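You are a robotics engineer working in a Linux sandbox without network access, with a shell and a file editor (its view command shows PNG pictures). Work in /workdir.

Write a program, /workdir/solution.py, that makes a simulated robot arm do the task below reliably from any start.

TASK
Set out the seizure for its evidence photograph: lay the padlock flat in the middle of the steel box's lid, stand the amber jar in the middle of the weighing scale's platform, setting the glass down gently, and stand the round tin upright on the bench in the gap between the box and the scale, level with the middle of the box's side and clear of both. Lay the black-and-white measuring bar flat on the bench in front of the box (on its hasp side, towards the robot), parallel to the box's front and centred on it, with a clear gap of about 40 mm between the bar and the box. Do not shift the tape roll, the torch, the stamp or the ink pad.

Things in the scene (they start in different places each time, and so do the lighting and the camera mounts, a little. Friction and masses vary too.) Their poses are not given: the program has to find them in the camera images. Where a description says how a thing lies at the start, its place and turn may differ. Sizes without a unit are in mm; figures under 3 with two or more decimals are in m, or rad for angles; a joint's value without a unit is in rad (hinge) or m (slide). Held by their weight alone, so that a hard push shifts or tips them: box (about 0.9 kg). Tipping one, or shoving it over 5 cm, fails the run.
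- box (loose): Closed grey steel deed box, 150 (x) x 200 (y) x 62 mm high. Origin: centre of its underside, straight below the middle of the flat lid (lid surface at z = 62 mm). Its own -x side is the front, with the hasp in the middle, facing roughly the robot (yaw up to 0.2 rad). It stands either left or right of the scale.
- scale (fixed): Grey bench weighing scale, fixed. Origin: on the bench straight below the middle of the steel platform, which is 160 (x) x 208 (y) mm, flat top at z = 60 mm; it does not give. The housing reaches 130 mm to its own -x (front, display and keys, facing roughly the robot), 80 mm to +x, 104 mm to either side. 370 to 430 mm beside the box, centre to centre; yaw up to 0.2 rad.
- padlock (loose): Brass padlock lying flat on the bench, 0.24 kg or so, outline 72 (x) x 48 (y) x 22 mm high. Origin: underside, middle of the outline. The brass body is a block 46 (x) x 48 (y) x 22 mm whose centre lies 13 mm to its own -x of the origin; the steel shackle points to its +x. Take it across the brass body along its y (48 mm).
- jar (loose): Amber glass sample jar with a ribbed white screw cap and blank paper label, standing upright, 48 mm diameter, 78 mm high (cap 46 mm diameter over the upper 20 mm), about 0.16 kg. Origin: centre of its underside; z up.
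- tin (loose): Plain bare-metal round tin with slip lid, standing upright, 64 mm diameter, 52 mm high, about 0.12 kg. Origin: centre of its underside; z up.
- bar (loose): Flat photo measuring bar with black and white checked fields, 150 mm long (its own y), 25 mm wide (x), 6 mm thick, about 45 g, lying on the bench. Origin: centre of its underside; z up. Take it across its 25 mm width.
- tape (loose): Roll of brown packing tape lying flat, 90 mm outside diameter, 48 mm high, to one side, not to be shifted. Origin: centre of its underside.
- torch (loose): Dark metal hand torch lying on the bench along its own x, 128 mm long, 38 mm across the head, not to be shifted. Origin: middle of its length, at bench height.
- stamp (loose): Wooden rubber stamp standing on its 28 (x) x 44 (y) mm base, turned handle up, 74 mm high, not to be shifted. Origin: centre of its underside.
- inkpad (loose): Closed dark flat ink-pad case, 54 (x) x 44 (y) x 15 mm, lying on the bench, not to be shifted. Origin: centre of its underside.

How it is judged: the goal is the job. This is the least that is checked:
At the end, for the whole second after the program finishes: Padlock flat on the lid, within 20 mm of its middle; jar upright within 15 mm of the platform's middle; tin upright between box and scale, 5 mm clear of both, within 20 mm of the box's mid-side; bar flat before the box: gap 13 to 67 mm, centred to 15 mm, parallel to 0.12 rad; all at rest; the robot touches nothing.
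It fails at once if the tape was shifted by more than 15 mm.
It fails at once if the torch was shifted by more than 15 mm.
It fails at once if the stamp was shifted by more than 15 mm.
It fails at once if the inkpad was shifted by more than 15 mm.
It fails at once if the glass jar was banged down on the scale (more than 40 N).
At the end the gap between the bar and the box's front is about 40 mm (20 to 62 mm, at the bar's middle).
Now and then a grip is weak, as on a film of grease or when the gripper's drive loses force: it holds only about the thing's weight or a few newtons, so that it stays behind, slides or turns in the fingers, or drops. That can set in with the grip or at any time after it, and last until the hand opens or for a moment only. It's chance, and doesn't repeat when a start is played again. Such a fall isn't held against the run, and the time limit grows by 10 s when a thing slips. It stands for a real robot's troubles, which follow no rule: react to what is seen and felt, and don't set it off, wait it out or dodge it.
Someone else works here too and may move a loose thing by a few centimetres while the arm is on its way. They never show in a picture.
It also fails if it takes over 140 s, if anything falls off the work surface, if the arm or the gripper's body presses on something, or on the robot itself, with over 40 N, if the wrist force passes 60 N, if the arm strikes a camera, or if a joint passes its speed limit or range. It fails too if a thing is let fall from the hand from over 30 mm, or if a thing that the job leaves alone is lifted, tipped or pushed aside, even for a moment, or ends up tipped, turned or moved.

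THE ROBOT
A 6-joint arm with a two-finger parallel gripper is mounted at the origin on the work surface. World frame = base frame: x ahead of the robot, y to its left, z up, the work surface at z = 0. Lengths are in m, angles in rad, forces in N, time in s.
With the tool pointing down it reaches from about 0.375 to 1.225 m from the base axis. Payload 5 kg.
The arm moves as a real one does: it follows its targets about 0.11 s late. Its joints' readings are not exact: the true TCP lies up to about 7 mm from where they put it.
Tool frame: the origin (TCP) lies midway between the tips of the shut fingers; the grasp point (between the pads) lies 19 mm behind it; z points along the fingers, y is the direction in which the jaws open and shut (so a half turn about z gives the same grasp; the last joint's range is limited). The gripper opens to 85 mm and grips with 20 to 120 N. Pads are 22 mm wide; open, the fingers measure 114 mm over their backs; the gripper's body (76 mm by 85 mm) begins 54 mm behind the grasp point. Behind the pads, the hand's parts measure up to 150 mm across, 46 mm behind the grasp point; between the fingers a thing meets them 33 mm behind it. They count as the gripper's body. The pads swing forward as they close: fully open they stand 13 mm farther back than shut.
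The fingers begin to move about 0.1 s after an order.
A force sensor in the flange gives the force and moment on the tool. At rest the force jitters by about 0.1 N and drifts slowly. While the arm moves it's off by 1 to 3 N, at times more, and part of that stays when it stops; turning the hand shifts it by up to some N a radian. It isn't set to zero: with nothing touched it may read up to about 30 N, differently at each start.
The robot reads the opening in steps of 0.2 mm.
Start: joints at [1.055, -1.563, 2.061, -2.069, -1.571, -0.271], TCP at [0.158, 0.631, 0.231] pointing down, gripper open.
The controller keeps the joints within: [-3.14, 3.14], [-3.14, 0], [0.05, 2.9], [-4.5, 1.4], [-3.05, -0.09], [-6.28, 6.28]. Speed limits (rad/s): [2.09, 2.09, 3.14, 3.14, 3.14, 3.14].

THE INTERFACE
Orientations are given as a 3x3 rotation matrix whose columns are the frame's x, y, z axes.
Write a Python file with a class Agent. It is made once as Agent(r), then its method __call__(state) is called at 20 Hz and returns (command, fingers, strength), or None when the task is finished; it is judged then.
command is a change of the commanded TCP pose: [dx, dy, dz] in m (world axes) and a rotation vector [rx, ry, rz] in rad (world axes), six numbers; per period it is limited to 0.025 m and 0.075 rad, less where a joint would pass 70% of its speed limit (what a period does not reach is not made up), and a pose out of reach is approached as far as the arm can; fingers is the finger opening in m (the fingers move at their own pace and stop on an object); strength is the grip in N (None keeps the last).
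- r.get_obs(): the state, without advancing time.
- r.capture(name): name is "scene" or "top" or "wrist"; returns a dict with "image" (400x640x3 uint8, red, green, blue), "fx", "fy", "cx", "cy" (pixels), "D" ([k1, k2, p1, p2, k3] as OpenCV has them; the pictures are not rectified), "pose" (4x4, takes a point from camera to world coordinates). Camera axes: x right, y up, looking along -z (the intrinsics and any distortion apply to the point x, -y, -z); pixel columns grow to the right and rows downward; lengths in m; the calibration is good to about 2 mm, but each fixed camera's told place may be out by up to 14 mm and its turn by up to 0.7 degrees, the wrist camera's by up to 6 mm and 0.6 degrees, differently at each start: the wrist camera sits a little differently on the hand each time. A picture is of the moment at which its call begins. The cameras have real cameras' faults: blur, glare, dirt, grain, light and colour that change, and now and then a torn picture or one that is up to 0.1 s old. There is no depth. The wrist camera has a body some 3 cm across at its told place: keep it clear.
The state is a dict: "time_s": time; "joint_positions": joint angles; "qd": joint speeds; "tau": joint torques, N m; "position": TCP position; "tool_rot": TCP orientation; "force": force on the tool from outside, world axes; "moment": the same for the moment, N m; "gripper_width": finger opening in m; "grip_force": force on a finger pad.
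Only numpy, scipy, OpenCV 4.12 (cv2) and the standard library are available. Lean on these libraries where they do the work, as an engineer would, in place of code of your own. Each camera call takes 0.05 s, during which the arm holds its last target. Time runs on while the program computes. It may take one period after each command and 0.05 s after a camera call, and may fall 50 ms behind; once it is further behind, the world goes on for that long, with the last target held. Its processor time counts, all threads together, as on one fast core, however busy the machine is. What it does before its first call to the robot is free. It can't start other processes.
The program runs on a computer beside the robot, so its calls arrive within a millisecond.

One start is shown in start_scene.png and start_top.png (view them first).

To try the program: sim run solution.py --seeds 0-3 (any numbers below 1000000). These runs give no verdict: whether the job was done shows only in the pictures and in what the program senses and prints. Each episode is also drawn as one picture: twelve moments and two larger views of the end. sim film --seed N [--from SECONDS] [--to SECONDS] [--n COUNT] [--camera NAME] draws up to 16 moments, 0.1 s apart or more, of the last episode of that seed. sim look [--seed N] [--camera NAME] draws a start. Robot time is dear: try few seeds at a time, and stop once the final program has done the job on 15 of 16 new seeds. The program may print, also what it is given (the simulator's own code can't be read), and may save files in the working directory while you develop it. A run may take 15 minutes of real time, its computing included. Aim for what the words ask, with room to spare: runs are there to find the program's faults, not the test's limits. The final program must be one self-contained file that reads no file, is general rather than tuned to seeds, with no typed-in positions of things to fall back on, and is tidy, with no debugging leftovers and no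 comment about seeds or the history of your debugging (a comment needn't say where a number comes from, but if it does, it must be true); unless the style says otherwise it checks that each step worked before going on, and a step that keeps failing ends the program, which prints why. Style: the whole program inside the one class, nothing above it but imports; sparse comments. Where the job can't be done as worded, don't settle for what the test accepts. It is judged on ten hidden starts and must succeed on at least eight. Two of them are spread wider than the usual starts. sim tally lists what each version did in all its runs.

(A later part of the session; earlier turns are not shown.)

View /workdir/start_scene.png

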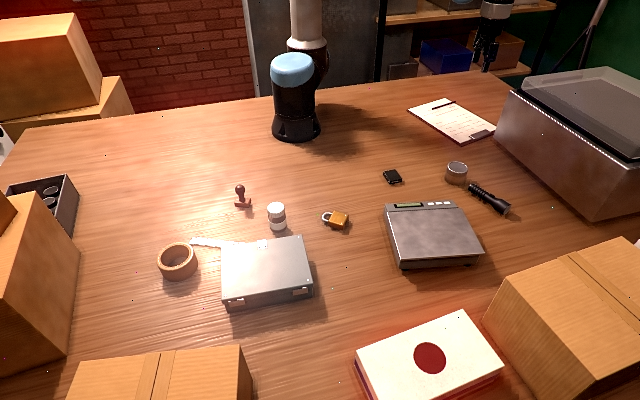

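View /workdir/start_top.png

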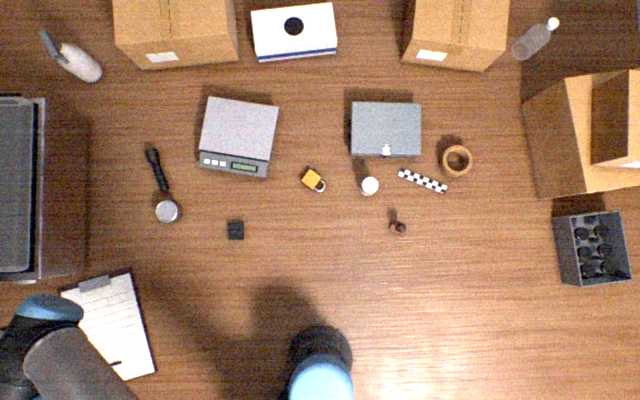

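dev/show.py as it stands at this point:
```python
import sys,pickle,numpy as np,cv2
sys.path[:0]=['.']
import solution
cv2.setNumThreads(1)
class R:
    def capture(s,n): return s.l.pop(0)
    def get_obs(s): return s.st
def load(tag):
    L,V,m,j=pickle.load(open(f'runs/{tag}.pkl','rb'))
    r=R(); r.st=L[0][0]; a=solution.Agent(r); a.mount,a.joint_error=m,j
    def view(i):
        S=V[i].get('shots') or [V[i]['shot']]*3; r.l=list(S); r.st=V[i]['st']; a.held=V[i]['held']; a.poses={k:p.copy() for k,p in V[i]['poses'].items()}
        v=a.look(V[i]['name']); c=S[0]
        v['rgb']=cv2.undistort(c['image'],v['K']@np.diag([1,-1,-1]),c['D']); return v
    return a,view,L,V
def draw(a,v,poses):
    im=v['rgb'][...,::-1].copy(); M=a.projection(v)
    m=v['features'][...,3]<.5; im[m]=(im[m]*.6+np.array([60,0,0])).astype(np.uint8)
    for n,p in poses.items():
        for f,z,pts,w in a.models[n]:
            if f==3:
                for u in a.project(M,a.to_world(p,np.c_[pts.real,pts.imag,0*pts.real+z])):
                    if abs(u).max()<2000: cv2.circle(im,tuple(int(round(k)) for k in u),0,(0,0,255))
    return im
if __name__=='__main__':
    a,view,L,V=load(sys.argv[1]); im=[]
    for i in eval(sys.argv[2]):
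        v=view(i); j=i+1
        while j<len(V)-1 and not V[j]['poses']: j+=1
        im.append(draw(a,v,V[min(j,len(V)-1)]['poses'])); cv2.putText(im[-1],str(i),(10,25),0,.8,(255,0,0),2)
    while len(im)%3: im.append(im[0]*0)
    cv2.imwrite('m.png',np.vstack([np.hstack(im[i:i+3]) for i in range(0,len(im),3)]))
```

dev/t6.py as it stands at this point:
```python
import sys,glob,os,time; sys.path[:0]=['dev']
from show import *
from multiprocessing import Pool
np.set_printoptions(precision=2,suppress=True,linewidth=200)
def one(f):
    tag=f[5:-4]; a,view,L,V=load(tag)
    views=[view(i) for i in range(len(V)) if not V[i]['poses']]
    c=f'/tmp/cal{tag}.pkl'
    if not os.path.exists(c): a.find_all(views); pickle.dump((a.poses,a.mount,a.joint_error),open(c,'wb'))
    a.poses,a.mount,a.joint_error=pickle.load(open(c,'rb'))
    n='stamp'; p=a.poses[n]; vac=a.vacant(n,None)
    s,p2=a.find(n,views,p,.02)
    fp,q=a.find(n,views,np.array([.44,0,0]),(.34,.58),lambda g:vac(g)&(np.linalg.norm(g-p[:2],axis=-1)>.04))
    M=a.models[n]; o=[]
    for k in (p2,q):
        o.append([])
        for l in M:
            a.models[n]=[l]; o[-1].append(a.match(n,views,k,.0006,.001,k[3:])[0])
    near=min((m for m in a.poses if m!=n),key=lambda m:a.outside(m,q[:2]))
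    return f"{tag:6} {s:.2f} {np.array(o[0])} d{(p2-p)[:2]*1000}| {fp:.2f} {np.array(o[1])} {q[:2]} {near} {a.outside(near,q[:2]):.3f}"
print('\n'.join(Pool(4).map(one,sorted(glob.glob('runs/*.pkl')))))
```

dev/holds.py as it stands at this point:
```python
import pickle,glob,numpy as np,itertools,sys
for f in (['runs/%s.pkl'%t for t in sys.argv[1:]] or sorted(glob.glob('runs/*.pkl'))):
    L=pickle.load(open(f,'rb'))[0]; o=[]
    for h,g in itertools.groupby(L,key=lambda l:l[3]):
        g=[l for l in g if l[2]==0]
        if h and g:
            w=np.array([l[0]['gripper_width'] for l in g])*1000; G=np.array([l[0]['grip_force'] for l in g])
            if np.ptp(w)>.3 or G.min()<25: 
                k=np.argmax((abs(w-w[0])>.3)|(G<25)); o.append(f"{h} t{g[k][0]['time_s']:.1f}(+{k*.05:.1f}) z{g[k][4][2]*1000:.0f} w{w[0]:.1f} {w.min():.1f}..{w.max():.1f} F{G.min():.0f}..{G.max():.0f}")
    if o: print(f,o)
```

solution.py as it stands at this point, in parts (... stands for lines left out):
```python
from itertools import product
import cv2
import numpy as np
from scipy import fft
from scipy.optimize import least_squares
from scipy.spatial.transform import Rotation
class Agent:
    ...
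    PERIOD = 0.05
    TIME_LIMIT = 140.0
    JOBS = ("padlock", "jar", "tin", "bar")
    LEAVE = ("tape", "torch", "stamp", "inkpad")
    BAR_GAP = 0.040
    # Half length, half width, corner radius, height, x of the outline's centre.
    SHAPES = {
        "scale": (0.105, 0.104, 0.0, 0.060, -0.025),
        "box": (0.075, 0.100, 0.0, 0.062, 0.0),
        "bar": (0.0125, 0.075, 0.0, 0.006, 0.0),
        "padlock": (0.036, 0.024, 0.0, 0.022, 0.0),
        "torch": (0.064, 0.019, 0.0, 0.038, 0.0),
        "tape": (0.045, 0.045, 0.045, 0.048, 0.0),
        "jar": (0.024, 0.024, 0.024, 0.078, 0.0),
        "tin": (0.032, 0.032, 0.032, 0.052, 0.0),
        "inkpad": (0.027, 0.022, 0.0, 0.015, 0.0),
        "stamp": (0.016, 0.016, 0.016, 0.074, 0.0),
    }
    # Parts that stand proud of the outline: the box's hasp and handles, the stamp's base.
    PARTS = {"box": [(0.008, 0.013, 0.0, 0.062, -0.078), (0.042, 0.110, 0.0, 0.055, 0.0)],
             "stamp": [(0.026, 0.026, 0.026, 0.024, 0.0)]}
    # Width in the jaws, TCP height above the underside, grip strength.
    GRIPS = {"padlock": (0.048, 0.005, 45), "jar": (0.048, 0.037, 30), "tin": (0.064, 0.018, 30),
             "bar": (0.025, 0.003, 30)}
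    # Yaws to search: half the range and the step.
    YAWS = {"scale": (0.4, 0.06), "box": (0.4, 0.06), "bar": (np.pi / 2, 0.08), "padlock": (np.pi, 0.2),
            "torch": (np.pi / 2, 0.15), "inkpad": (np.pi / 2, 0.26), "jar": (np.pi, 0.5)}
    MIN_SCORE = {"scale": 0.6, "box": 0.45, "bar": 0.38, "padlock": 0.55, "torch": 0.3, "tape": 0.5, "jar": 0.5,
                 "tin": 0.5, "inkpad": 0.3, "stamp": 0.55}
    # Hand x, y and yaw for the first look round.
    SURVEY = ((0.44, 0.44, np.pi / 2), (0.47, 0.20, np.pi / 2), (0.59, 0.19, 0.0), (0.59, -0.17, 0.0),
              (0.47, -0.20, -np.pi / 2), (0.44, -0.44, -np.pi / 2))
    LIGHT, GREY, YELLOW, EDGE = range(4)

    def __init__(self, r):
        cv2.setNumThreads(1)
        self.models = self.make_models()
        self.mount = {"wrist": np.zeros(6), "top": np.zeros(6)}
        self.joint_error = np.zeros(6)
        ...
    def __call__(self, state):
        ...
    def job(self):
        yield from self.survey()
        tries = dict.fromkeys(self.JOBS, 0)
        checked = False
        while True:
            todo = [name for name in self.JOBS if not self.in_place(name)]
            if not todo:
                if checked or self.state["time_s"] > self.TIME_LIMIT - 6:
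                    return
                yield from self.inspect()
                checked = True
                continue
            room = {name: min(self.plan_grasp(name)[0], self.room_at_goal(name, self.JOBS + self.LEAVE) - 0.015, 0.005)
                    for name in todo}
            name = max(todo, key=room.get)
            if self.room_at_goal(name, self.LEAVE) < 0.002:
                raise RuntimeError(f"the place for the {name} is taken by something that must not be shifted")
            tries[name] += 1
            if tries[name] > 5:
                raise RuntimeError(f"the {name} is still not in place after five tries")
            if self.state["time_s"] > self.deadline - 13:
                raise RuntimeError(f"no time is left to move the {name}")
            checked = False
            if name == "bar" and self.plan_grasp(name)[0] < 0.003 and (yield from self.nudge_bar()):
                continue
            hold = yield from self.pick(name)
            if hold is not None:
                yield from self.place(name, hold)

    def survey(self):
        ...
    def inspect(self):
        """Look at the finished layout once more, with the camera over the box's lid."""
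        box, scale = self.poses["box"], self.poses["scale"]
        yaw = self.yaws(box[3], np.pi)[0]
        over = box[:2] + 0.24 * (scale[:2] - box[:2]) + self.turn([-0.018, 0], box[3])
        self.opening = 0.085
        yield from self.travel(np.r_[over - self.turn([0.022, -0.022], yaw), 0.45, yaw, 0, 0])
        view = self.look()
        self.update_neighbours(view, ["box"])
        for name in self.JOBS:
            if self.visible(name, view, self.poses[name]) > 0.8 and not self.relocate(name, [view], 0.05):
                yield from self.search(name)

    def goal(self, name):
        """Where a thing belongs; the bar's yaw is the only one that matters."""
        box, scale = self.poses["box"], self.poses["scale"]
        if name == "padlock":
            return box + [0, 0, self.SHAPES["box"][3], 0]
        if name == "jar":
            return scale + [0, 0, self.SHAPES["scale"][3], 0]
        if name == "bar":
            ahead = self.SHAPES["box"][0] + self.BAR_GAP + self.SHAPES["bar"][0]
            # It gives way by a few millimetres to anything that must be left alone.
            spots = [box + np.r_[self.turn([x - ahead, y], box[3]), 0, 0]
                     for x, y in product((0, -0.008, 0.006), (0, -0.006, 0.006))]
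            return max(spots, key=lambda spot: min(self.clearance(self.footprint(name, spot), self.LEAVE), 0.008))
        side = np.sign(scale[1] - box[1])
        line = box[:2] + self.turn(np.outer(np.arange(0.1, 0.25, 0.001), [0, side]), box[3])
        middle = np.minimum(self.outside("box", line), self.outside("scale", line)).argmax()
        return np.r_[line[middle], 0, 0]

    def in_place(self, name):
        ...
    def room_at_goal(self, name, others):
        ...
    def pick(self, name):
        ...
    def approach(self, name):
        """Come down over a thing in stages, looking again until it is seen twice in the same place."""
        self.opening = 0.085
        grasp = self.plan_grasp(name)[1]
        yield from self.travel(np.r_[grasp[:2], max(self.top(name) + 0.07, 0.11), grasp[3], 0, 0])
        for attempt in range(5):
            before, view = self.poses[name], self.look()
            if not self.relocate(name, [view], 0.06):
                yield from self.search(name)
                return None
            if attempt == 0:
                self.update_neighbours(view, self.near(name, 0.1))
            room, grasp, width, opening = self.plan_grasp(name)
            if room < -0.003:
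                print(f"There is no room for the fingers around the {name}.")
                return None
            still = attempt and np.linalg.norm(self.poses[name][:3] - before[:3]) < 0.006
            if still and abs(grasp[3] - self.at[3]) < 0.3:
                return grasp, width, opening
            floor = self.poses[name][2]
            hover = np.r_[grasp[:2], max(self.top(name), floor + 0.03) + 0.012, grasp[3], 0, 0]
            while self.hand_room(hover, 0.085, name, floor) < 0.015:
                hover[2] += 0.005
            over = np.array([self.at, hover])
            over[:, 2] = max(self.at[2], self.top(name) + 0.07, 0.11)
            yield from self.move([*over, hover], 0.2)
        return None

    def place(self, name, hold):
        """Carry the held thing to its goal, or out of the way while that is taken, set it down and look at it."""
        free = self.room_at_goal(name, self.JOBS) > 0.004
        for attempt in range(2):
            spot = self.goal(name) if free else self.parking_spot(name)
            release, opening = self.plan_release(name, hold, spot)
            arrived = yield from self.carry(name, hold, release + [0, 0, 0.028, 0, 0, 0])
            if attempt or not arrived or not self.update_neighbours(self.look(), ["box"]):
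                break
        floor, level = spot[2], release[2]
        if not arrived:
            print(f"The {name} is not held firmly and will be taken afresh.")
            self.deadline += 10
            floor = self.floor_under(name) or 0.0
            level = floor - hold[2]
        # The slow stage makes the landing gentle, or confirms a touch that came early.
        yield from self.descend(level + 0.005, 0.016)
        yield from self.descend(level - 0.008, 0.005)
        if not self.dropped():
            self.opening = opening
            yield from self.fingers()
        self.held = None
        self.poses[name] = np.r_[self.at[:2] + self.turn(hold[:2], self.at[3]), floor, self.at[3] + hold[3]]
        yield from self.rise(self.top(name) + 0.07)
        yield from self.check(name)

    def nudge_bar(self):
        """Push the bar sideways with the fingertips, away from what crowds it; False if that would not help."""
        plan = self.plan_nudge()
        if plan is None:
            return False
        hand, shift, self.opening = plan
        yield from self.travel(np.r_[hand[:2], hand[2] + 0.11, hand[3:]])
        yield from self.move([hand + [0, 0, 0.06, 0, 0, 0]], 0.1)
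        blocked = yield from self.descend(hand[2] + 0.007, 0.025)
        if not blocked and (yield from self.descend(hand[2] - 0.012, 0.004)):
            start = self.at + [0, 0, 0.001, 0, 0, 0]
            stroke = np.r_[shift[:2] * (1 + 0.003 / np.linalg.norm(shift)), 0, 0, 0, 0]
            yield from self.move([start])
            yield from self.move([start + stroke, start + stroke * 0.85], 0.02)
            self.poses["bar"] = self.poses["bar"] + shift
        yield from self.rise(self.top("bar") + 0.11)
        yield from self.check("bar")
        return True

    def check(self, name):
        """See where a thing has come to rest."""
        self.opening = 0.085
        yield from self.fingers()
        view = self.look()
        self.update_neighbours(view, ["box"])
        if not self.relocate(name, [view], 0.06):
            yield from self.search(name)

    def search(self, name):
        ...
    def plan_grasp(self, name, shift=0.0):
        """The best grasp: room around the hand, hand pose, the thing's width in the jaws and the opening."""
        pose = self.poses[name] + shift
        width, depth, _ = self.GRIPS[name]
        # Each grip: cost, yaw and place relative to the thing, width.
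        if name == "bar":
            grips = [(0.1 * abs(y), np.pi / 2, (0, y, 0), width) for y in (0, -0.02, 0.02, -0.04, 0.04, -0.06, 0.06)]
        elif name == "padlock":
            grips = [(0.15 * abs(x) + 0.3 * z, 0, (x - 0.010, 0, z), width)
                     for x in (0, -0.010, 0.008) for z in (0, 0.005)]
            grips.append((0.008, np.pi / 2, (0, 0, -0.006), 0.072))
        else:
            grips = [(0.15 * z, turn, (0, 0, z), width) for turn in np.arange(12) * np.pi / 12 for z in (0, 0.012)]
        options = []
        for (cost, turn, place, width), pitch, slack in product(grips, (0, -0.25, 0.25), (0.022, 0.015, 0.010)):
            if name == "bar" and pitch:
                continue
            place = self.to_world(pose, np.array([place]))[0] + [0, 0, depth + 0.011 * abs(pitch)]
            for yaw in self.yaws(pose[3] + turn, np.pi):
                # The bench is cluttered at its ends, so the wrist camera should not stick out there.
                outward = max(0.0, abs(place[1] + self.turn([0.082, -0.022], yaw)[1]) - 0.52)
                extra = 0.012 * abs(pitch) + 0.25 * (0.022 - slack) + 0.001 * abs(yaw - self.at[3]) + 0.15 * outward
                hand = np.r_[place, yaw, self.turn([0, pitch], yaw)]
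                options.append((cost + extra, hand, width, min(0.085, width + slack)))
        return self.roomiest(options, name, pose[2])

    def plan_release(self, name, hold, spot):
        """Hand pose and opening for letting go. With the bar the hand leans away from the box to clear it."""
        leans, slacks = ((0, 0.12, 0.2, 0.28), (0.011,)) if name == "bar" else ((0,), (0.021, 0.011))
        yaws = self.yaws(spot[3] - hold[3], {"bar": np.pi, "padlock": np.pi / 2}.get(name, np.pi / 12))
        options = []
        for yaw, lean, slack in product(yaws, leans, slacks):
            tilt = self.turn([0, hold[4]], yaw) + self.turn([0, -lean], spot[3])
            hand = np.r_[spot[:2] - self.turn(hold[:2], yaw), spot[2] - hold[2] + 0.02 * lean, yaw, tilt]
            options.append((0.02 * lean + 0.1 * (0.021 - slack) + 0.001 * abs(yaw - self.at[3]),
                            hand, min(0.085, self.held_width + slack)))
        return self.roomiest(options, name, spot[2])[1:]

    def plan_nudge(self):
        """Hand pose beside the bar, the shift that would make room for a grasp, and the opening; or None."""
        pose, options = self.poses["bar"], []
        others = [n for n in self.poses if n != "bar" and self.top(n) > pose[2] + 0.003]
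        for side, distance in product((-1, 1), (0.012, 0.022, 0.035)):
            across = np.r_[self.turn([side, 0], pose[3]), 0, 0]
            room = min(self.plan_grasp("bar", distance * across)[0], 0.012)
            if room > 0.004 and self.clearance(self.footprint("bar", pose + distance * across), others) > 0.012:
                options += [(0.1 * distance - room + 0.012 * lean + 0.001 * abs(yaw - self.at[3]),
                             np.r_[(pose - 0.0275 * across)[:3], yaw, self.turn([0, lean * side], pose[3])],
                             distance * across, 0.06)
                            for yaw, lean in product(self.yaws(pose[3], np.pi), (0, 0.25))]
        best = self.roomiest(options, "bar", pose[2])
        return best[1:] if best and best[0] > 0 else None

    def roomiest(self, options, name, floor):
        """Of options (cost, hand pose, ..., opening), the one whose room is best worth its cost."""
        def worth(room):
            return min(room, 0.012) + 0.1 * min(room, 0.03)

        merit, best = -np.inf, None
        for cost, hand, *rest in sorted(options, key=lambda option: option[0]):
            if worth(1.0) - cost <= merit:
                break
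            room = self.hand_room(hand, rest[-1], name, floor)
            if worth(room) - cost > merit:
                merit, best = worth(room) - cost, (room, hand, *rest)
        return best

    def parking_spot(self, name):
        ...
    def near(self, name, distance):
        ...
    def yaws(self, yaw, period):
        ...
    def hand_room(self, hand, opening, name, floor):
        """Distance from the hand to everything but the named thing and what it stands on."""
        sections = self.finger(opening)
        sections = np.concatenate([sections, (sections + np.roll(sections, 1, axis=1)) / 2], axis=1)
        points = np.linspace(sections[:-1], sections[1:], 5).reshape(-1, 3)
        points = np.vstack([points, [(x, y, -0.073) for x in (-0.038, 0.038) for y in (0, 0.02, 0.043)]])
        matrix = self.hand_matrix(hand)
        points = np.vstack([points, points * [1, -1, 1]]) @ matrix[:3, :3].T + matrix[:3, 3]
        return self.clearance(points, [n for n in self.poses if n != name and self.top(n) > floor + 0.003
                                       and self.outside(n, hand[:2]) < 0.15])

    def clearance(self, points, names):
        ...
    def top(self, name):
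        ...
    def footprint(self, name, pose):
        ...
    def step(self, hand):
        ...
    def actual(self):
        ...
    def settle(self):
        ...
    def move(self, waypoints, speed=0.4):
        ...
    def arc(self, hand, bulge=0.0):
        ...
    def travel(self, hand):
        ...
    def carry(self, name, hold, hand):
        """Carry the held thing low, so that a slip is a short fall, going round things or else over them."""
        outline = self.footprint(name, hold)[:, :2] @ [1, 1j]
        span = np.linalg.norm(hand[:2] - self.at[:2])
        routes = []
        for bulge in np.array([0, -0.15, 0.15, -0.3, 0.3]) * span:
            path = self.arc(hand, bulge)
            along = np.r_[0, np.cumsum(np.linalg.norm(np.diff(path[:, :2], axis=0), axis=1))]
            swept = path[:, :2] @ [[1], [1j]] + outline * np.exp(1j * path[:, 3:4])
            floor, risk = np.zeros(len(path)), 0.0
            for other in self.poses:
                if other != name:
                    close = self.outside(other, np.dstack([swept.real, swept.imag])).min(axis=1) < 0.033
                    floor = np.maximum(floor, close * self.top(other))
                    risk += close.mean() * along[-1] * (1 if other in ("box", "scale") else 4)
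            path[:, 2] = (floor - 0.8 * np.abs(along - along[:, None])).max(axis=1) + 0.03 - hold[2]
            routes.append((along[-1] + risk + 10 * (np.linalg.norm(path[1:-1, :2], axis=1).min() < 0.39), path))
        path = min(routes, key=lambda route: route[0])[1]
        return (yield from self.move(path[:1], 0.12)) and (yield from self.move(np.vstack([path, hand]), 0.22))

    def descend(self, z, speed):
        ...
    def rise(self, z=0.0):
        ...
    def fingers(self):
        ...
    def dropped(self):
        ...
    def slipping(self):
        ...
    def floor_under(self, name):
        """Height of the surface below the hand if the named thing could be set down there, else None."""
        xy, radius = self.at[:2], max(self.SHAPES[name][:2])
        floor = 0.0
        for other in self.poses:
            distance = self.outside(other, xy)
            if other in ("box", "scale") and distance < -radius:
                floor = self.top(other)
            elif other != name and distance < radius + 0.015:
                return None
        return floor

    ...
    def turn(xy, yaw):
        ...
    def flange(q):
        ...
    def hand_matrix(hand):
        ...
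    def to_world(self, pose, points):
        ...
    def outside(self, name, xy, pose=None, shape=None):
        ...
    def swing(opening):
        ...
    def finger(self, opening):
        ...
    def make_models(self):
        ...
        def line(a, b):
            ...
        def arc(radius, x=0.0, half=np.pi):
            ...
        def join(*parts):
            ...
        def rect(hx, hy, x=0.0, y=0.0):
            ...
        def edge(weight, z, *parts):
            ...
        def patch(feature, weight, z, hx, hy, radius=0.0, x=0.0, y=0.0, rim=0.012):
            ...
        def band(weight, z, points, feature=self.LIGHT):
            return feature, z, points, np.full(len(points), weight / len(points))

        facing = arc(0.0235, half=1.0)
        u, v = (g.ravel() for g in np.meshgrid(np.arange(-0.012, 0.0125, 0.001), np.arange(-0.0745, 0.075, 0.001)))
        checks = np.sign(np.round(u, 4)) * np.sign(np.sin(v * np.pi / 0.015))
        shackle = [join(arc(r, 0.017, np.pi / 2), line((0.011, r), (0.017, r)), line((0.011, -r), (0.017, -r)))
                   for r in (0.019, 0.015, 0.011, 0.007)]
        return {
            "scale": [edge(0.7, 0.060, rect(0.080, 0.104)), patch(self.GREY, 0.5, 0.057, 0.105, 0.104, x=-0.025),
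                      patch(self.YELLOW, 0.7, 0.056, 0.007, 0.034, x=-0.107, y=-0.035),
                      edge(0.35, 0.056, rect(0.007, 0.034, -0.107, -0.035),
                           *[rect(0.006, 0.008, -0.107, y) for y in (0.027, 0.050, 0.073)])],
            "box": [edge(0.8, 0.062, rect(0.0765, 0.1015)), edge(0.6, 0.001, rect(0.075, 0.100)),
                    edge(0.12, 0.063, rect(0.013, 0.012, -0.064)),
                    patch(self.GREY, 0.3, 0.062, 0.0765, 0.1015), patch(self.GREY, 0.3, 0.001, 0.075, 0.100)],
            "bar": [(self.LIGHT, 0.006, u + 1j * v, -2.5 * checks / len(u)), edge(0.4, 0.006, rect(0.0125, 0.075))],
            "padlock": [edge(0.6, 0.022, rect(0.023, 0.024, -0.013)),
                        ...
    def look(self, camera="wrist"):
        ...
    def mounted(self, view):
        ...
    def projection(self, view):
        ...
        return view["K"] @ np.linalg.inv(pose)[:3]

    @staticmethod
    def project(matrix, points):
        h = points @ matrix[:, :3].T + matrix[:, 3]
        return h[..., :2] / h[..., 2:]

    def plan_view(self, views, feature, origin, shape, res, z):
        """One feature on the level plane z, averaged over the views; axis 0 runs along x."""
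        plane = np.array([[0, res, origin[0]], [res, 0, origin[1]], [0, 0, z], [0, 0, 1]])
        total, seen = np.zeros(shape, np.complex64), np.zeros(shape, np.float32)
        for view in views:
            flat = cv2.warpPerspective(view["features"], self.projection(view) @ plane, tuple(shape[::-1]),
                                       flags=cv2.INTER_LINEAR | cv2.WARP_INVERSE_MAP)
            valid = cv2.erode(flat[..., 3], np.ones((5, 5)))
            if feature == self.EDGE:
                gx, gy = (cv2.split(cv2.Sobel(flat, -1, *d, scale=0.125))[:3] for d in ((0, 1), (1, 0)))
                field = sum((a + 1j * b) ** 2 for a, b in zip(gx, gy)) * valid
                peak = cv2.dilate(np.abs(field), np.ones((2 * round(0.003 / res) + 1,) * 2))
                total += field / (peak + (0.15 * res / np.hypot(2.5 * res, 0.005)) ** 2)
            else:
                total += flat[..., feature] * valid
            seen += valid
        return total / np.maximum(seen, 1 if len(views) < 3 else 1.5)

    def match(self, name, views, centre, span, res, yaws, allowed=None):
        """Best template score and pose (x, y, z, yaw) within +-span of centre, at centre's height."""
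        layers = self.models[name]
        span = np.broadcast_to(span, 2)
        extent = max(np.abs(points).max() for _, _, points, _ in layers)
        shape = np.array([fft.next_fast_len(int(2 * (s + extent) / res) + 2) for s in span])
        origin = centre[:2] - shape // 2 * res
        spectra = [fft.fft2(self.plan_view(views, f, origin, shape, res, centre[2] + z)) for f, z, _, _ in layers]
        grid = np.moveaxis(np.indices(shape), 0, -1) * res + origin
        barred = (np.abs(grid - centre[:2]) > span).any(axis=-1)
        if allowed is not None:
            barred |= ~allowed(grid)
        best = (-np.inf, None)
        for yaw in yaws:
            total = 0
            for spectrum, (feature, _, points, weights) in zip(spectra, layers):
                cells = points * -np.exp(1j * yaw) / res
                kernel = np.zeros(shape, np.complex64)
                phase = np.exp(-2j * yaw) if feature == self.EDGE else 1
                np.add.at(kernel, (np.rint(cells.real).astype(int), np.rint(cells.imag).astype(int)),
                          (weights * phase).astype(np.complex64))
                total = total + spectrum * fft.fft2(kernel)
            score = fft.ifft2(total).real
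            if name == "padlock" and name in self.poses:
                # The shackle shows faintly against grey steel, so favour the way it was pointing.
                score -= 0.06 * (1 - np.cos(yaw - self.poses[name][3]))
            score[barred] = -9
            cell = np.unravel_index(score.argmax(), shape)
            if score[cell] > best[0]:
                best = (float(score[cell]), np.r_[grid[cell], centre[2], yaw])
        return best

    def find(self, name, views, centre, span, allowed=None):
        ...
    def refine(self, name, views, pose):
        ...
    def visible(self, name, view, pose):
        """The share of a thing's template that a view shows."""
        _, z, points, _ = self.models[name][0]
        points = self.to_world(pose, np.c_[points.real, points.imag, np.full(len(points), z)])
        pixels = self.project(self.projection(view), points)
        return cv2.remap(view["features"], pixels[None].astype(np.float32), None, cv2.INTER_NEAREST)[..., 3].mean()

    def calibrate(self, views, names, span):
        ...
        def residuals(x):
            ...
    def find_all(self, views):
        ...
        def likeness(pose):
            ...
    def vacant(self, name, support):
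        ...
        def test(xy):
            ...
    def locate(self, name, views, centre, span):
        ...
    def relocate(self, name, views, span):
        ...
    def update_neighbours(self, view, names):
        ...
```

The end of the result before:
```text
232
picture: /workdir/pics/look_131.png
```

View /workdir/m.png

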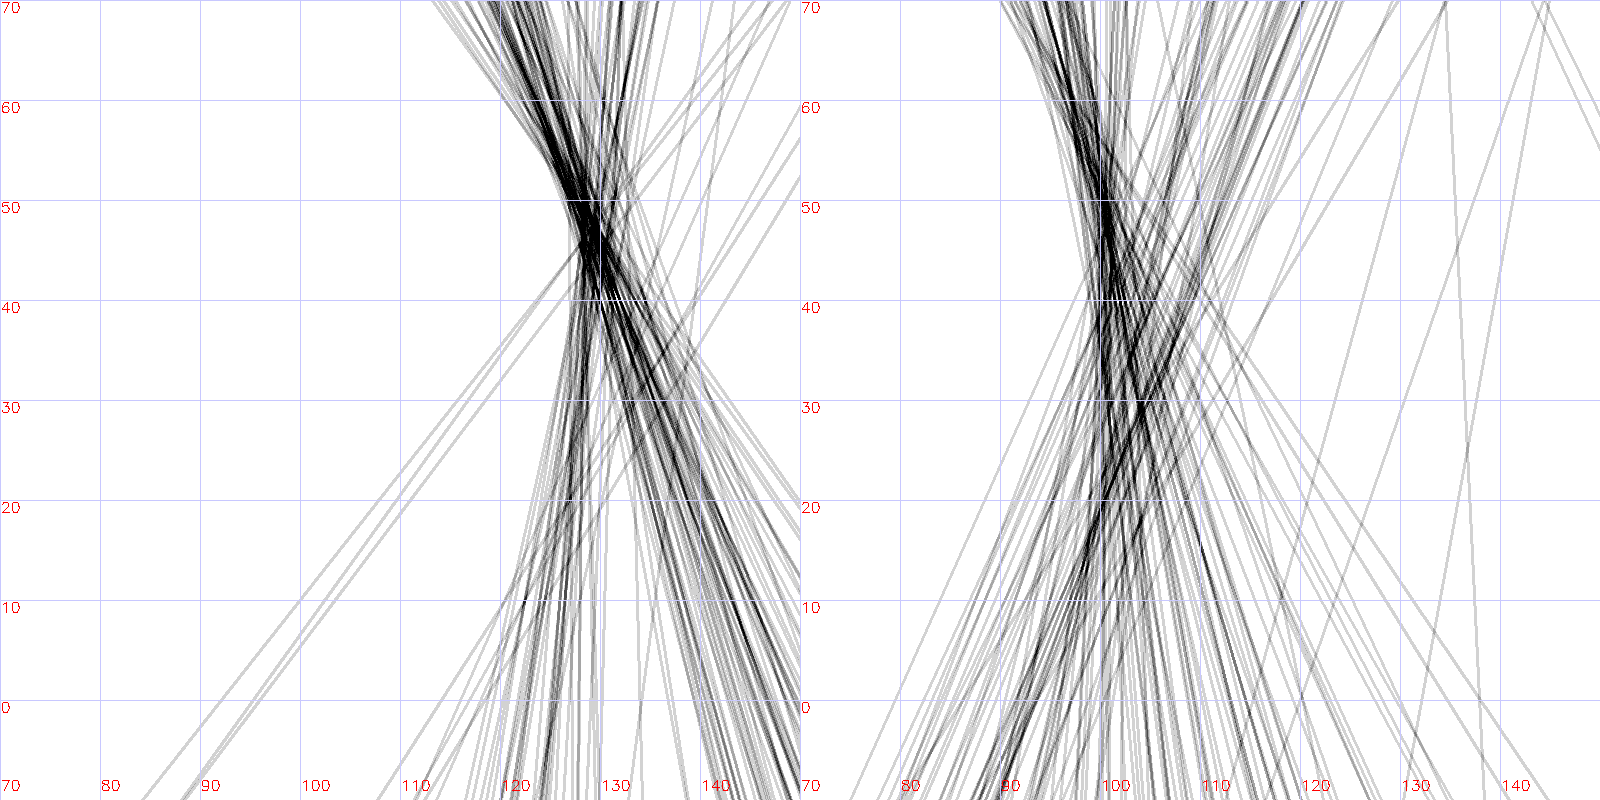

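```bash
cd /workdir; cp solution.py dev/v1.py; python3 - <<'E'
s=open('solution.py').read()
def cut(a,b,new):
    global s
    i=s.index(a); j=s.index(b,i); s=s[:i]+new+s[j:]
def rep(a,b):
    global s
    assert a in s,a
    s=s.replace(a,b)
# vision: the bar is searched last, with other things masked
rep('''        "bar": (0.0125, 0.075, 0.0, 0.006, 0.0),
''','')
rep('''        "stamp": (0.016, 0.016, 0.016, 0.074, 0.0),
''','''        "stamp": (0.016, 0.016, 0.016, 0.074, 0.0),
        "bar": (0.0125, 0.075, 0.0, 0.006, 0.0),
''')
rep("LIGHT, GREY, YELLOW, EDGE = range(4)","LIGHT, GREY, YELLOW, SEEN, EDGE, CONTRAST = range(6)")
rep('"bar": 0.38,','"bar": 0.07,')
cut('            "bar": [(self.LIGHT','            "padlock": [edge','''            # The bar may lie partly under the scale: hidden fields count for nothing, missing ones against it.
            "bar": [(self.CONTRAST, 0.006, u + 1j * v, -2 * checks / len(u)), band(-0.7, 0.006, u + 1j * v, self.SEEN),
                    edge(0.4, 0.006, rect(0.0125, 0.075))],
''')
cut("            valid = cv2.erode(flat","            seen += valid",'''            valid = flat[..., self.SEEN]
            if feature == self.EDGE:
                valid = cv2.erode(valid, np.ones((5, 5)))
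                gx, gy = (cv2.split(cv2.Sobel(flat, -1, *d, scale=0.125))[:3] for d in ((0, 1), (1, 0)))
                field = sum((a + 1j * b) ** 2 for a, b in zip(gx, gy)) * valid
                peak = cv2.dilate(np.abs(field), np.ones((2 * round(0.003 / res) + 1,) * 2))
                total += field / (peak + (0.15 * res / np.hypot(2.5 * res, 0.005)) ** 2)
            elif feature == self.CONTRAST:
                light = flat[..., self.LIGHT]
                mean, weight = (cv2.GaussianBlur(f, (0, 0), 0.007 / res) for f in (light * valid, valid))
                total += np.clip((light - mean / (weight + 1e-3)) / 0.12, -1, 1) * valid
            else:
                total += flat[..., feature] * valid
''')
rep('''        span = np.broadcast_to(span, 2)
''','''        if name == "bar":
            views = [self.without_others(view, name, centre[2]) for view in views]
        span = np.broadcast_to(span, 2)
''')
rep('''    def plan_view(''','''    def without_others(self, view, name, floor):
        """The view with the other things that rise above `floor` masked."""
        matrix, seen = self.projection(view), view["features"][..., self.SEEN].copy()
        for other, pose in self.poses.items():
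            if other != name and self.top(other) > floor + 0.003:
                base = self.footprint(other, pose)
                corners = np.vstack([base + [0, 0, 0.006], base + [0, 0, self.SHAPES[other][3]]])
                if (corners @ matrix[2, :3] + matrix[2, 3]).min() > 0.02:
                    cv2.fillConvexPoly(seen, cv2.convexHull(self.project(matrix, corners).astype(np.int32)), 0)
        return {**view, "features": np.dstack([view["features"][..., :self.SEEN], seen])}

    def plan_view(''')
rep('''cv2.INTER_NEAREST)[..., 3].mean()''','''cv2.INTER_NEAREST)[..., 3].mean()''')
rep('''        return cv2.remap(view["features"], pixels[None].astype(np.float32), None, cv2.INTER_NEAREST)[..., 3].mean()''',
'''        features = (self.without_others(view, name, pose[2]) if name == "bar" else view)["features"]
        return cv2.remap(features, pixels[None].astype(np.float32), None, cv2.INTER_NEAREST)[..., self.SEEN].mean()''')
rep('''            for other in self.poses:
                if other not in (name, support) and (self''','''            for other in self.poses:
                if (name, other) == ("bar", "scale"):
                    continue
                if other not in (name, support) and (self''')
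# job
rep('''            if name == "bar" and self.plan_grasp(name)[0] < 0.003 and (yield from self.nudge_bar()):
                continue
            hold = yield from self.pick(name)
            if hold is not None:
                yield from self.place(name, hold)
''','''            yield from self.transfer(name)

    def transfer(self, name):
        """One try at a thing. The bar may first have to be pushed clear of something, or drawn out from under the scale."""
        if name == "bar" and self.plan_grasp(name)[0] < 0.003 and (yield from self.push_bar()):
            return
        hold = yield from self.pick(name)
        if hold is None:
            return
        if name == "bar" and self.gap_to_scale(self.poses[name]) < 0.005:
            yield from self.draw_out_bar(hold)
        else:
            yield from self.place(name, hold)
''')
rep('''"""One try at a thing. The bar may first have to be pushed clear of something, or drawn out from under the scale."""''','''"""One try at a thing. The bar may first have to be pushed clear, or drawn out from under the scale."""''')
rep("tries[name] > 5","tries[name] > 6"); rep("after five tries","after six tries")
rep('''            before, view = self.poses[name], self.look()
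''','''            view = self.look()
''')
rep('''            still = attempt and np.linalg.norm(self.poses[name][:3] - before[:3]) < 0.006
            if still and abs(grasp[3] - self.at[3]) < 0.3:
''','''            if attempt and np.linalg.norm(grasp[:2] - self.at[:2]) < 0.012 and abs(grasp[3] - self.at[3]) < 0.3:
''')
rep("looking again until it is seen twice in the same place","looking again until it lies right below the hand")
cut("    def nudge_bar(","    def check(",'''    def push_bar(self):
        """Push the bar with the fingertips to where it can be grasped; False if there is no such push."""
        plan = self.plan_push()
        if plan is None:
            return False
        stroke, shift, self.opening = plan
        yield from self.travel(stroke[0] + [0, 0, 0.11, 0, 0, 0])
        yield from self.move([stroke[0] + [0, 0, 0.065, 0, 0, 0]], 0.1)
        blocked = yield from self.descend(stroke[0, 2] + 0.012, 0.025)
        if not blocked and (yield from self.descend(stroke[0, 2] - 0.012, 0.004)):
            stroke[:, 2] = self.at[2] + 0.0012
            yield from self.move(stroke[:1])
            yield from self.move([stroke[-1], 0.92 * stroke[-1] + 0.08 * stroke[0]], 0.03)
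            self.poses["bar"] = self.poses["bar"] + shift
        yield from self.rise(self.top("bar") + 0.11)
        yield from self.check("bar")
        return True

    def draw_out_bar(self, hold):
        """Slide the held bar out along the bench and let go, so that it can be taken by its middle."""
        path = self.plan_drawing(hold)
        if path is not None:
            yield from self.move([self.at + [0, 0, 0.001, 0, 0, 0]])
            yield from self.move(path + [0, 0, 0.001, 0, 0, 0], 0.06)
        self.poses["bar"] = self.held_pose(self.at, hold, self.poses["bar"][2])
        self.held, self.opening = None, 0.035
        yield from self.fingers()
        yield from self.rise()
        yield from self.check("bar")

''')
rep('''        self.poses[name] = np.r_[self.at[:2] + self.turn(hold[:2], self.at[3]), floor, self.at[3] + hold[3]]
''','''        self.poses[name] = self.held_pose(self.at, hold, floor)
''')
rep('''        """See where a thing has come to rest."""
        self.opening = 0.085
        yield from self.fingers()
''','''        """See where a thing has come to rest."""
        self.opening = 0.085
        if np.linalg.norm(self.poses[name][:2] - self.at[:2]) > 0.05:
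            yield from self.travel(np.r_[(self.poses[name][:2] + self.at[:2]) / 2, self.at[2] + 0.08, self.at[3:]])
        yield from self.fingers()
''')
cut("        # Each grip: cost","    def plan_release(",'''        # Each grip: cost, yaw and place relative to the thing, width.
        pitches = (0, -0.25, 0.25)
        if name == "bar":
            trapped = self.gap_to_scale(pose) < 0.005
            places = (0, 0.02, 0.035, 0.05, 0.06) + ((0.068, 0.075) if trapped else ())
            grips = [(0.1 * y, np.pi / 2, (0, end * y, 0), width) for y in places for end in (-1, 1)]
            pitches = (0, -0.1, 0.1) if trapped else (0,)
        elif name == "padlock":
            grips = [(0.15 * abs(x) + 0.3 * z, 0, (x - 0.010, 0, z), width)
                     for x in (0, -0.010, 0.008) for z in (0, 0.005)]
            grips.append((0.008, np.pi / 2, (0, 0, -0.006), 0.072))
        else:
            grips = [(0.15 * z, turn, (0, 0, z), width) for turn in np.arange(12) * np.pi / 12 for z in (0, 0.012)]
        options = []
        for cost, turn, place, width in grips:
            place = self.to_world(pose, np.array([place]))[0] + [0, 0, depth]
            for yaw in self.yaws(pose[3] + turn, np.pi):
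                # The wrist camera should not look across the box or scale, nor stick out into the clutter at the ends.
                camera = place[:2] + self.turn([0.082, -0.022], yaw)
                hidden = min(self.outside(n, camera) for n in ("box", "scale")) < 0 and pose[2] == 0
                awkward = 0.001 * abs(yaw - self.at[3]) + 0.004 * hidden + 0.15 * max(0.0, abs(camera[1]) - 0.52)
                for pitch in pitches:
                    hand = np.r_[place + [0, 0, 0.011 * abs(pitch)], yaw, self.turn([0, pitch], yaw)]
                    options += [(cost + awkward + 0.003 * (pitch != 0) + 0.25 * (0.022 - slack),
                                 hand, width, min(0.085, width + slack)) for slack in (0.022, 0.015, 0.010)]
        return self.roomiest(options, name, pose[2])

''')
cut("    def plan_nudge(","    def roomiest(",'''    def plan_push(self):
        """Hand poses for a push across or along the bar that makes room for a grasp, its shift, the opening; or None."""
        pose, options = self.poses["bar"], []
        # Direction in the bar's frame, distance of the fingertips from its middle, opening, lengths of stroke.
        pushes = (((1, 0), 0.0275, 0.06, (0.015, 0.035)), ((0, 1), 0.088, 0.002, (0.03, 0.06, 0.09)))
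        for (direction, behind, opening, lengths), sign in product(pushes, (-1, 1)):
            ahead = np.r_[sign * self.turn(direction, pose[3]), 0, 0]
            for length in lengths:
                room = min(self.plan_grasp("bar", length * ahead)[0], 0.012)
                if room < 0.004 or self.room_for_bar([pose + length * ahead]) < 0.01:
                    continue
                tips = (pose + np.linspace(-behind, length + 0.003 - behind, 4)[:, None] * ahead)[:, :3]
                for yaw, lean in product(self.yaws(pose[3], np.pi), (0, -0.25, 0.25)):
                    stroke = np.c_[tips, np.tile(np.r_[yaw, self.turn([0, lean], pose[3])], (len(tips), 1))]
                    options.append((0.05 * length - room + 0.012 * abs(lean) + 0.001 * abs(yaw - self.at[3]),
                                    stroke, length * ahead, opening))
        best = self.roomiest(options, "bar", pose[2])
        return best[1:] if best and best[0] > 0 else None

    def plan_drawing(self, hold):
        """Hand poses that slide the held bar lengthwise through the place of the grasp, turning it if need be."""
        floor, options = self.poses["bar"][2], []
        share = np.linspace(0, 1, 7)[1:]
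        for length, sign, swerve in product(np.arange(0.02, 0.16, 0.025), (-1, 1), (0, -0.35, 0.35, -0.7, 0.7, -1, 1)):
            path = np.array([np.r_[self.at[:2] + self.turn([sign * length * t, 0], self.at[3] + swerve * t), self.at[2],
                                   self.at[3] + swerve * t, self.turn(self.at[4:], swerve * t)] for t in share])
            poses = [self.held_pose(hand, hold, floor) for hand in path]
            gap = self.gap_to_scale(poses[-1])
            if gap > self.gap_to_scale(self.poses["bar"]) + 0.01 and self.room_for_bar(poses) > 0.01:
                cramped = max(0.0, 0.02 - gap) + max(0.0, 0.065 - self.outside("scale", poses[-1][:2]))
                options.append((0.2 * cramped + 0.004 * abs(swerve) + 0.01 * length, path, 0.035))
        best = self.roomiest(options, "bar", floor)
        return best[1] if best and best[0] > -0.002 else None

    def gap_to_scale(self, pose):
        return self.outside("scale", self.footprint("bar", pose)[:, :2]).min()

    def room_for_bar(self, poses):
        """Distance of the bar in these poses from all things but the box and the scale."""
        points = np.vstack([self.footprint("bar", pose) for pose in poses])
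        return self.clearance(points, [n for n in self.poses if n not in ("bar", "box", "scale")])

    def held_pose(self, hand, hold, floor):
        return np.r_[hand[:2] + self.turn(hold[:2], hand[3]), floor, hand[3] + hold[3]]

''')
rep('''(cost, hand pose, ..., opening)''','''(cost, hand pose or poses, ..., opening)''')
rep("room = self.hand_room(hand, rest[-1], name, floor)","room = min(self.hand_room(pose, rest[-1], name, floor) for pose in np.atleast_2d(hand))")
rep('''        """Distance from the hand to everything but the named thing and what it stands on."""''','''        """Distance from the hand to everything but the named thing and its support, and to the arm's inner reach."""''')
rep('''        return self.clearance(points, [n for n in self.poses if n != name and self.top(n) > floor + 0.003
                                       and self.outside(n, hand[:2]) < 0.15])
''','''        others = [n for n in self.poses
                  if n != name and self.top(n) > floor + 0.003 and self.outside(n, hand[:2]) < 0.15]
        return min(self.clearance(points, others), np.linalg.norm(hand[:2] - 0.29 * matrix[:2, 2]) - 0.355)
''')
rep("            while self.hand_room(hover, 0.085, name, floor) < 0.015:\n","            while hover[2] < floor + 0.1 and self.hand_room(hover, 0.085, name, floor) < 0.015:\n")
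open('solution.py','w').write(s)
s=open('dev/wrap.py').read()
s=s[:s.index("    def nudge_bar")]+'''    def plan_push(s):
        o=Base.plan_push(s); s.P('PUSH',o); return o
    def plan_drawing(s,h):
        o=Base.plan_drawing(s,h); s.P('DRAW',s.at,None if o is None else o[-1]); return o
'''
open('dev/wrap.py','w').write(s)
s=open('dev/show.py').read().replace("f==3","f==4"); open('dev/show.py','w').write(s)
E
(cat solution.py dev/wrap.py; printf '    def job(s):\n        s.find_all=lambda v,f=s.find_all:f(v) and []\n        yield from s.survey()\n') > dev/surv.py; sim run dev/surv.py --seeds 1001,1027,1080,1094,1098 | grep "seed.*ran\|tag\|Stop\|Error\|line"
cat > dev/t9.py <<'E'
import sys,glob,os,time; sys.path[:0]=['dev']
from show import *
from multiprocessing import Pool
np.set_printoptions(precision=3,suppress=True,linewidth=200)
def one(tag):
    a,view,L,V=load(tag)
    views=[view(i) for i in range(min(7,len(V))) if not V[i]['poses']]; a.mount={k:np.zeros(6) for k in a.mount}; a.joint_error=np.zeros(6)
    m=a.find_all(views); n='bar'; p=a.poses[n]; vac=a.vacant(n,None)
    pickle.dump((a.poses,a.mount,a.joint_error),open(f'/tmp/cal{tag}.pkl','wb'))
    s=a.refine(n,views,p)[0]
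    fp,q=a.find(n,views,np.array([.44,0,0]),(.34,.61),lambda g:vac(g)&(np.linalg.norm(g-p[:2],axis=-1)>.17))
    one=max(a.find(n,[v],np.array([.44,0,0]),(.25,.5),lambda g:vac(g)&(np.linalg.norm(g-p[:2],axis=-1)>.17))[0] for v in views[2:5])
    t=f"{tag:6} {m} {s:.2f}/{fp:.2f} single-view fp {one:.2f} gap {a.gap_to_scale(p):.3f} room {a.plan_grasp(n)[0]:.4f}"
    v=views[2 if p[1]>0 else -2]; u=a.project(a.projection(v),p[:3]).astype(int); im=cv2.copyMakeBorder(draw(a,v,a.poses),300,300,300,300,0)
    return t,cv2.resize(im[u[1]+200:u[1]+400,u[0]+200:u[0]+400],None,fx=2,fy=2),a.gap_to_scale(p)
T=sys.argv[1:] or [f[5:-4] for f in sorted(glob.glob('runs/*.pkl'))]
o=Pool(4).map(one,T)
print('\n'.join(k[0] for k in o)); im=[k[1] for k in o if k[2]<.035]
while len(im)%4: im.append(im[0]*0)
cv2.imwrite('m.png',np.vstack([np.hstack(im[i:i+4]) for i in range(0,len(im),4)]))
E
OMP_NUM_THREADS=1 python3 dev/t9.py
```

View /workdir/m.png

```text
seed 1001: ran (15.69 s, 4.84 s of it while the program computed)
    tag 13193
seed 1027: ran (15.24 s, 4.44 s of it while the program computed)
    tag 2709
seed 1080: ran (15.74 s, 4.89 s of it while the program computed)
    tag 10645
seed 1094: ran (15.56 s, 4.76 s of it while the program computed)
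    tag 3353
seed 1098: ran (16.1 s, 5.3 s of it while the program computed)
    tag 2619
10411  [] 0.11/-0.01 single-view fp 0.05 gap -0.082 room 0.0004
10417  [] 0.82/0.02 single-view fp 0.07 gap 0.035 room 0.0016
10645  [] 0.16/-0.03 single-view fp 0.04 gap -0.084 room -0.0120
1103   [] 0.91/0.05 single-view fp 0.09 gap 0.168 room 0.0457
13183  [] 0.85/0.06 single-view fp 0.08 gap 0.142 room 0.0207
13193  [] 0.32/0.02 single-view fp 0.05 gap -0.023 room 0.0031
1550   [] 0.89/0.03 single-view fp 0.08 gap 0.145 room 0.0145
1589   [] 0.87/0.02 single-view fp 0.08 gap 0.018 room 0.0312
1594   [] 0.73/0.03 single-view fp 0.08 gap 0.108 room 0.0141
16450  [] 1.00/0.02 single-view fp 0.10 gap 0.490 room 0.0236
17099  [] 0.87/0.03 single-view fp 0.06 gap 0.043 room 0.0478
17116  [] 0.85/0.03 single-view fp 0.09 gap 0.113 room 0.0799
17679  [] 0.73/0.04 single-view fp 0.09 gap 0.342 room 0.0827
19204  [] 0.93/0.03 single-view fp 0.07 gap 0.149 room 0.0833
20929  [] 0.86/0.04 single-view fp 0.05 gap -0.005 room -0.0065
21480  [] 0.78/0.03 single-view fp 0.11 gap 0.272 room 0.0413
2278   [] 0.84/0.01 single-view fp 0.06 gap 0.139 room 0.0873
24405  [] 0.83/0.03 single-view fp 0.10 gap 0.094 room 0.0725
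2619   [] 0.25/0.00 single-view fp 0.09 gap -0.079 room 0.0147
2709   [] 0.69/0.02 single-view fp 0.10 gap -0.005 room 0.0153
2857   [] 0.53/0.02 single-view fp 0.06 gap 0.140 room 0.0168
3168   [] 0.90/0.03 single-view fp 0.08 gap 0.088 room 0.0814
3353   [] 0.23/0.04 single-view fp 0.07 gap -0.037 room 0.0099
3503   [] 0.87/0.05 single-view fp 0.09 gap 0.318 room 0.0158
3822   [] 0.81/0.05 single-view fp 0.09 gap 0.116 room 0.1720
3887   [] 0.90/0.04 single-view fp 0.07 gap 0.140 room 0.0173
392    [] 0.73/0.03 single-view fp 0.10 gap 0.076 room 0.0426
4459   [] 0.83/0.03 single-view fp 0.07 gap 0.018 room 0.0176
4654   [] 0.84/0.03 single-view fp 0.09 gap 0.491 room 0.0199
628    [] 0.87/0.02 single-view fp 0.07 gap 0.326 room 0.0425
6758   [] 0.87/0.04 single-view fp 0.08 gap 0.073 room 0.0602
6809   [] 0.86/0.04 single-view fp 0.10 gap 0.129 room 0.0481
6919   [] 0.99/0.01 single-view fp 0.07 gap 0.168 room 0.0420
7525   [] 0.92/0.03 single-view fp 0.09 gap 0.291 room 0.0162
8141   [] 0.84/0.03 single-view fp 0.06 gap 0.396 room 0.0163
8373   [] 0.60/0.01 single-view fp 0.06 gap 0.064 room 0.0666
8948   [] 0.92/0.04 single-view fp 0.08 gap 0.346 room 0.0143
9465   [] 0.83/0.04 single-view fp 0.06 gap 0.518 room 0.1915
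```

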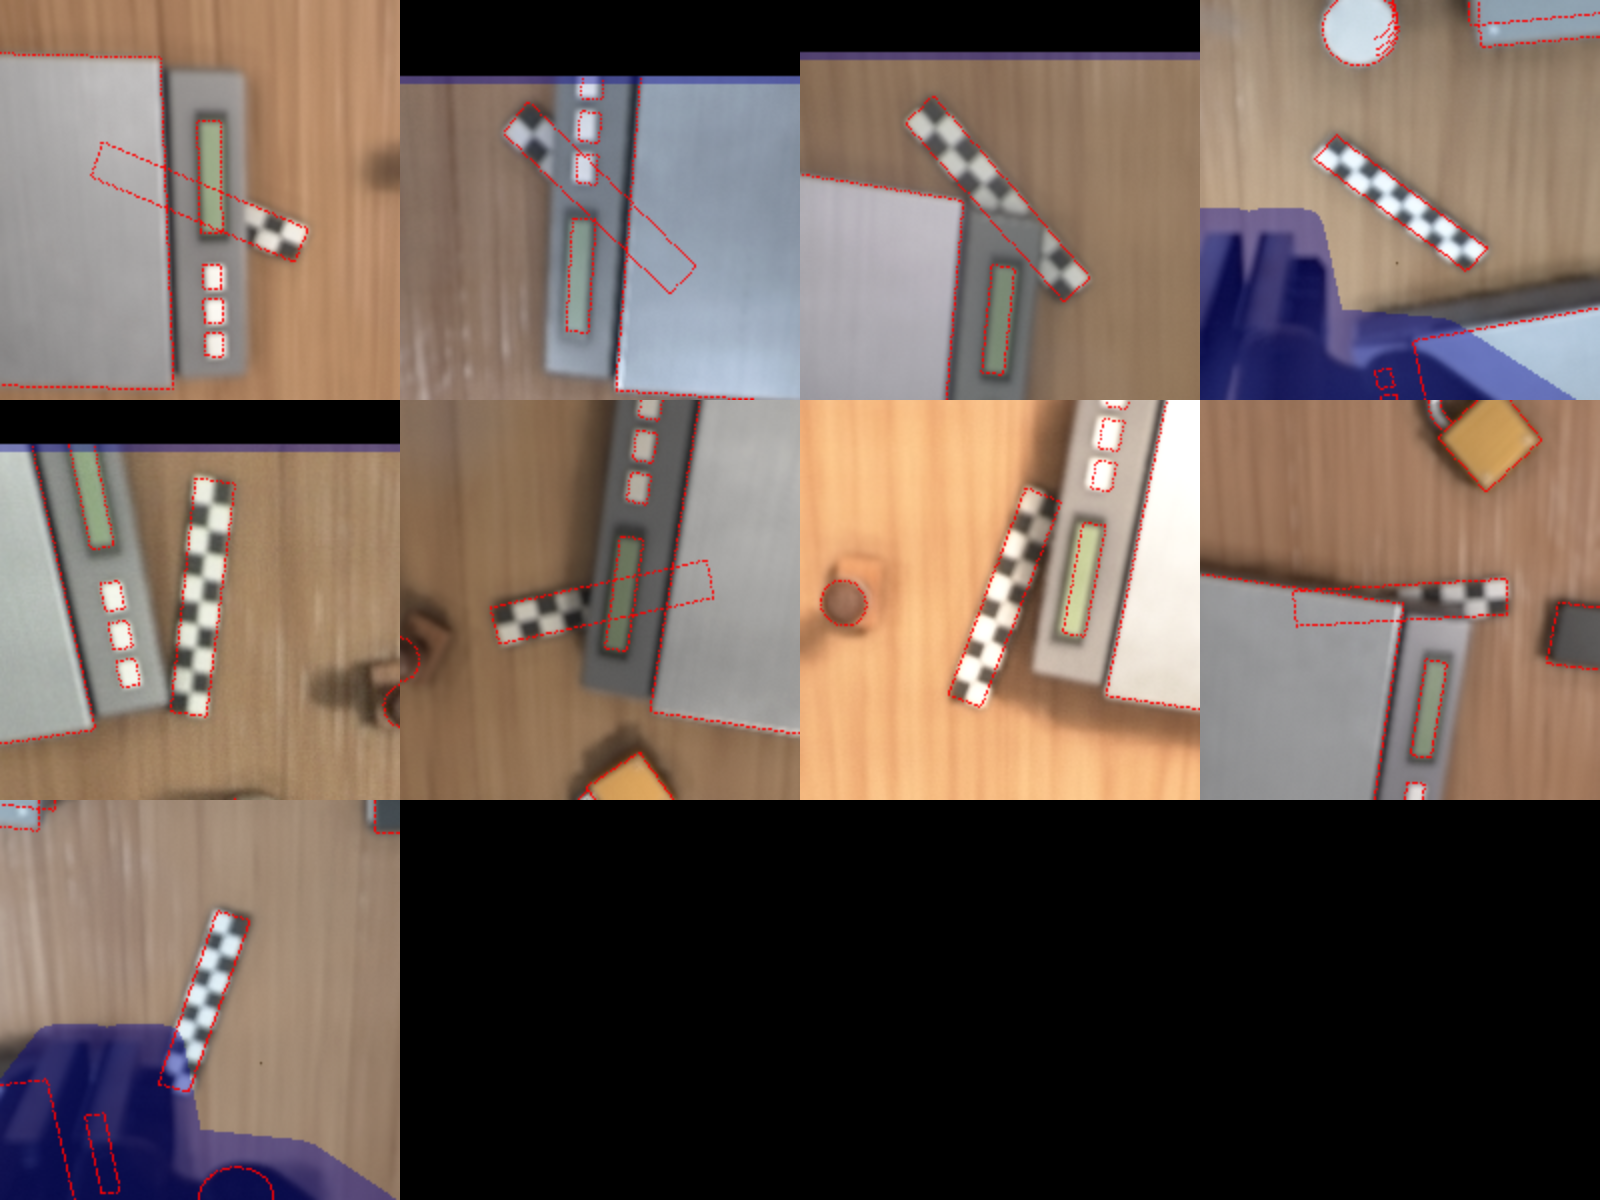

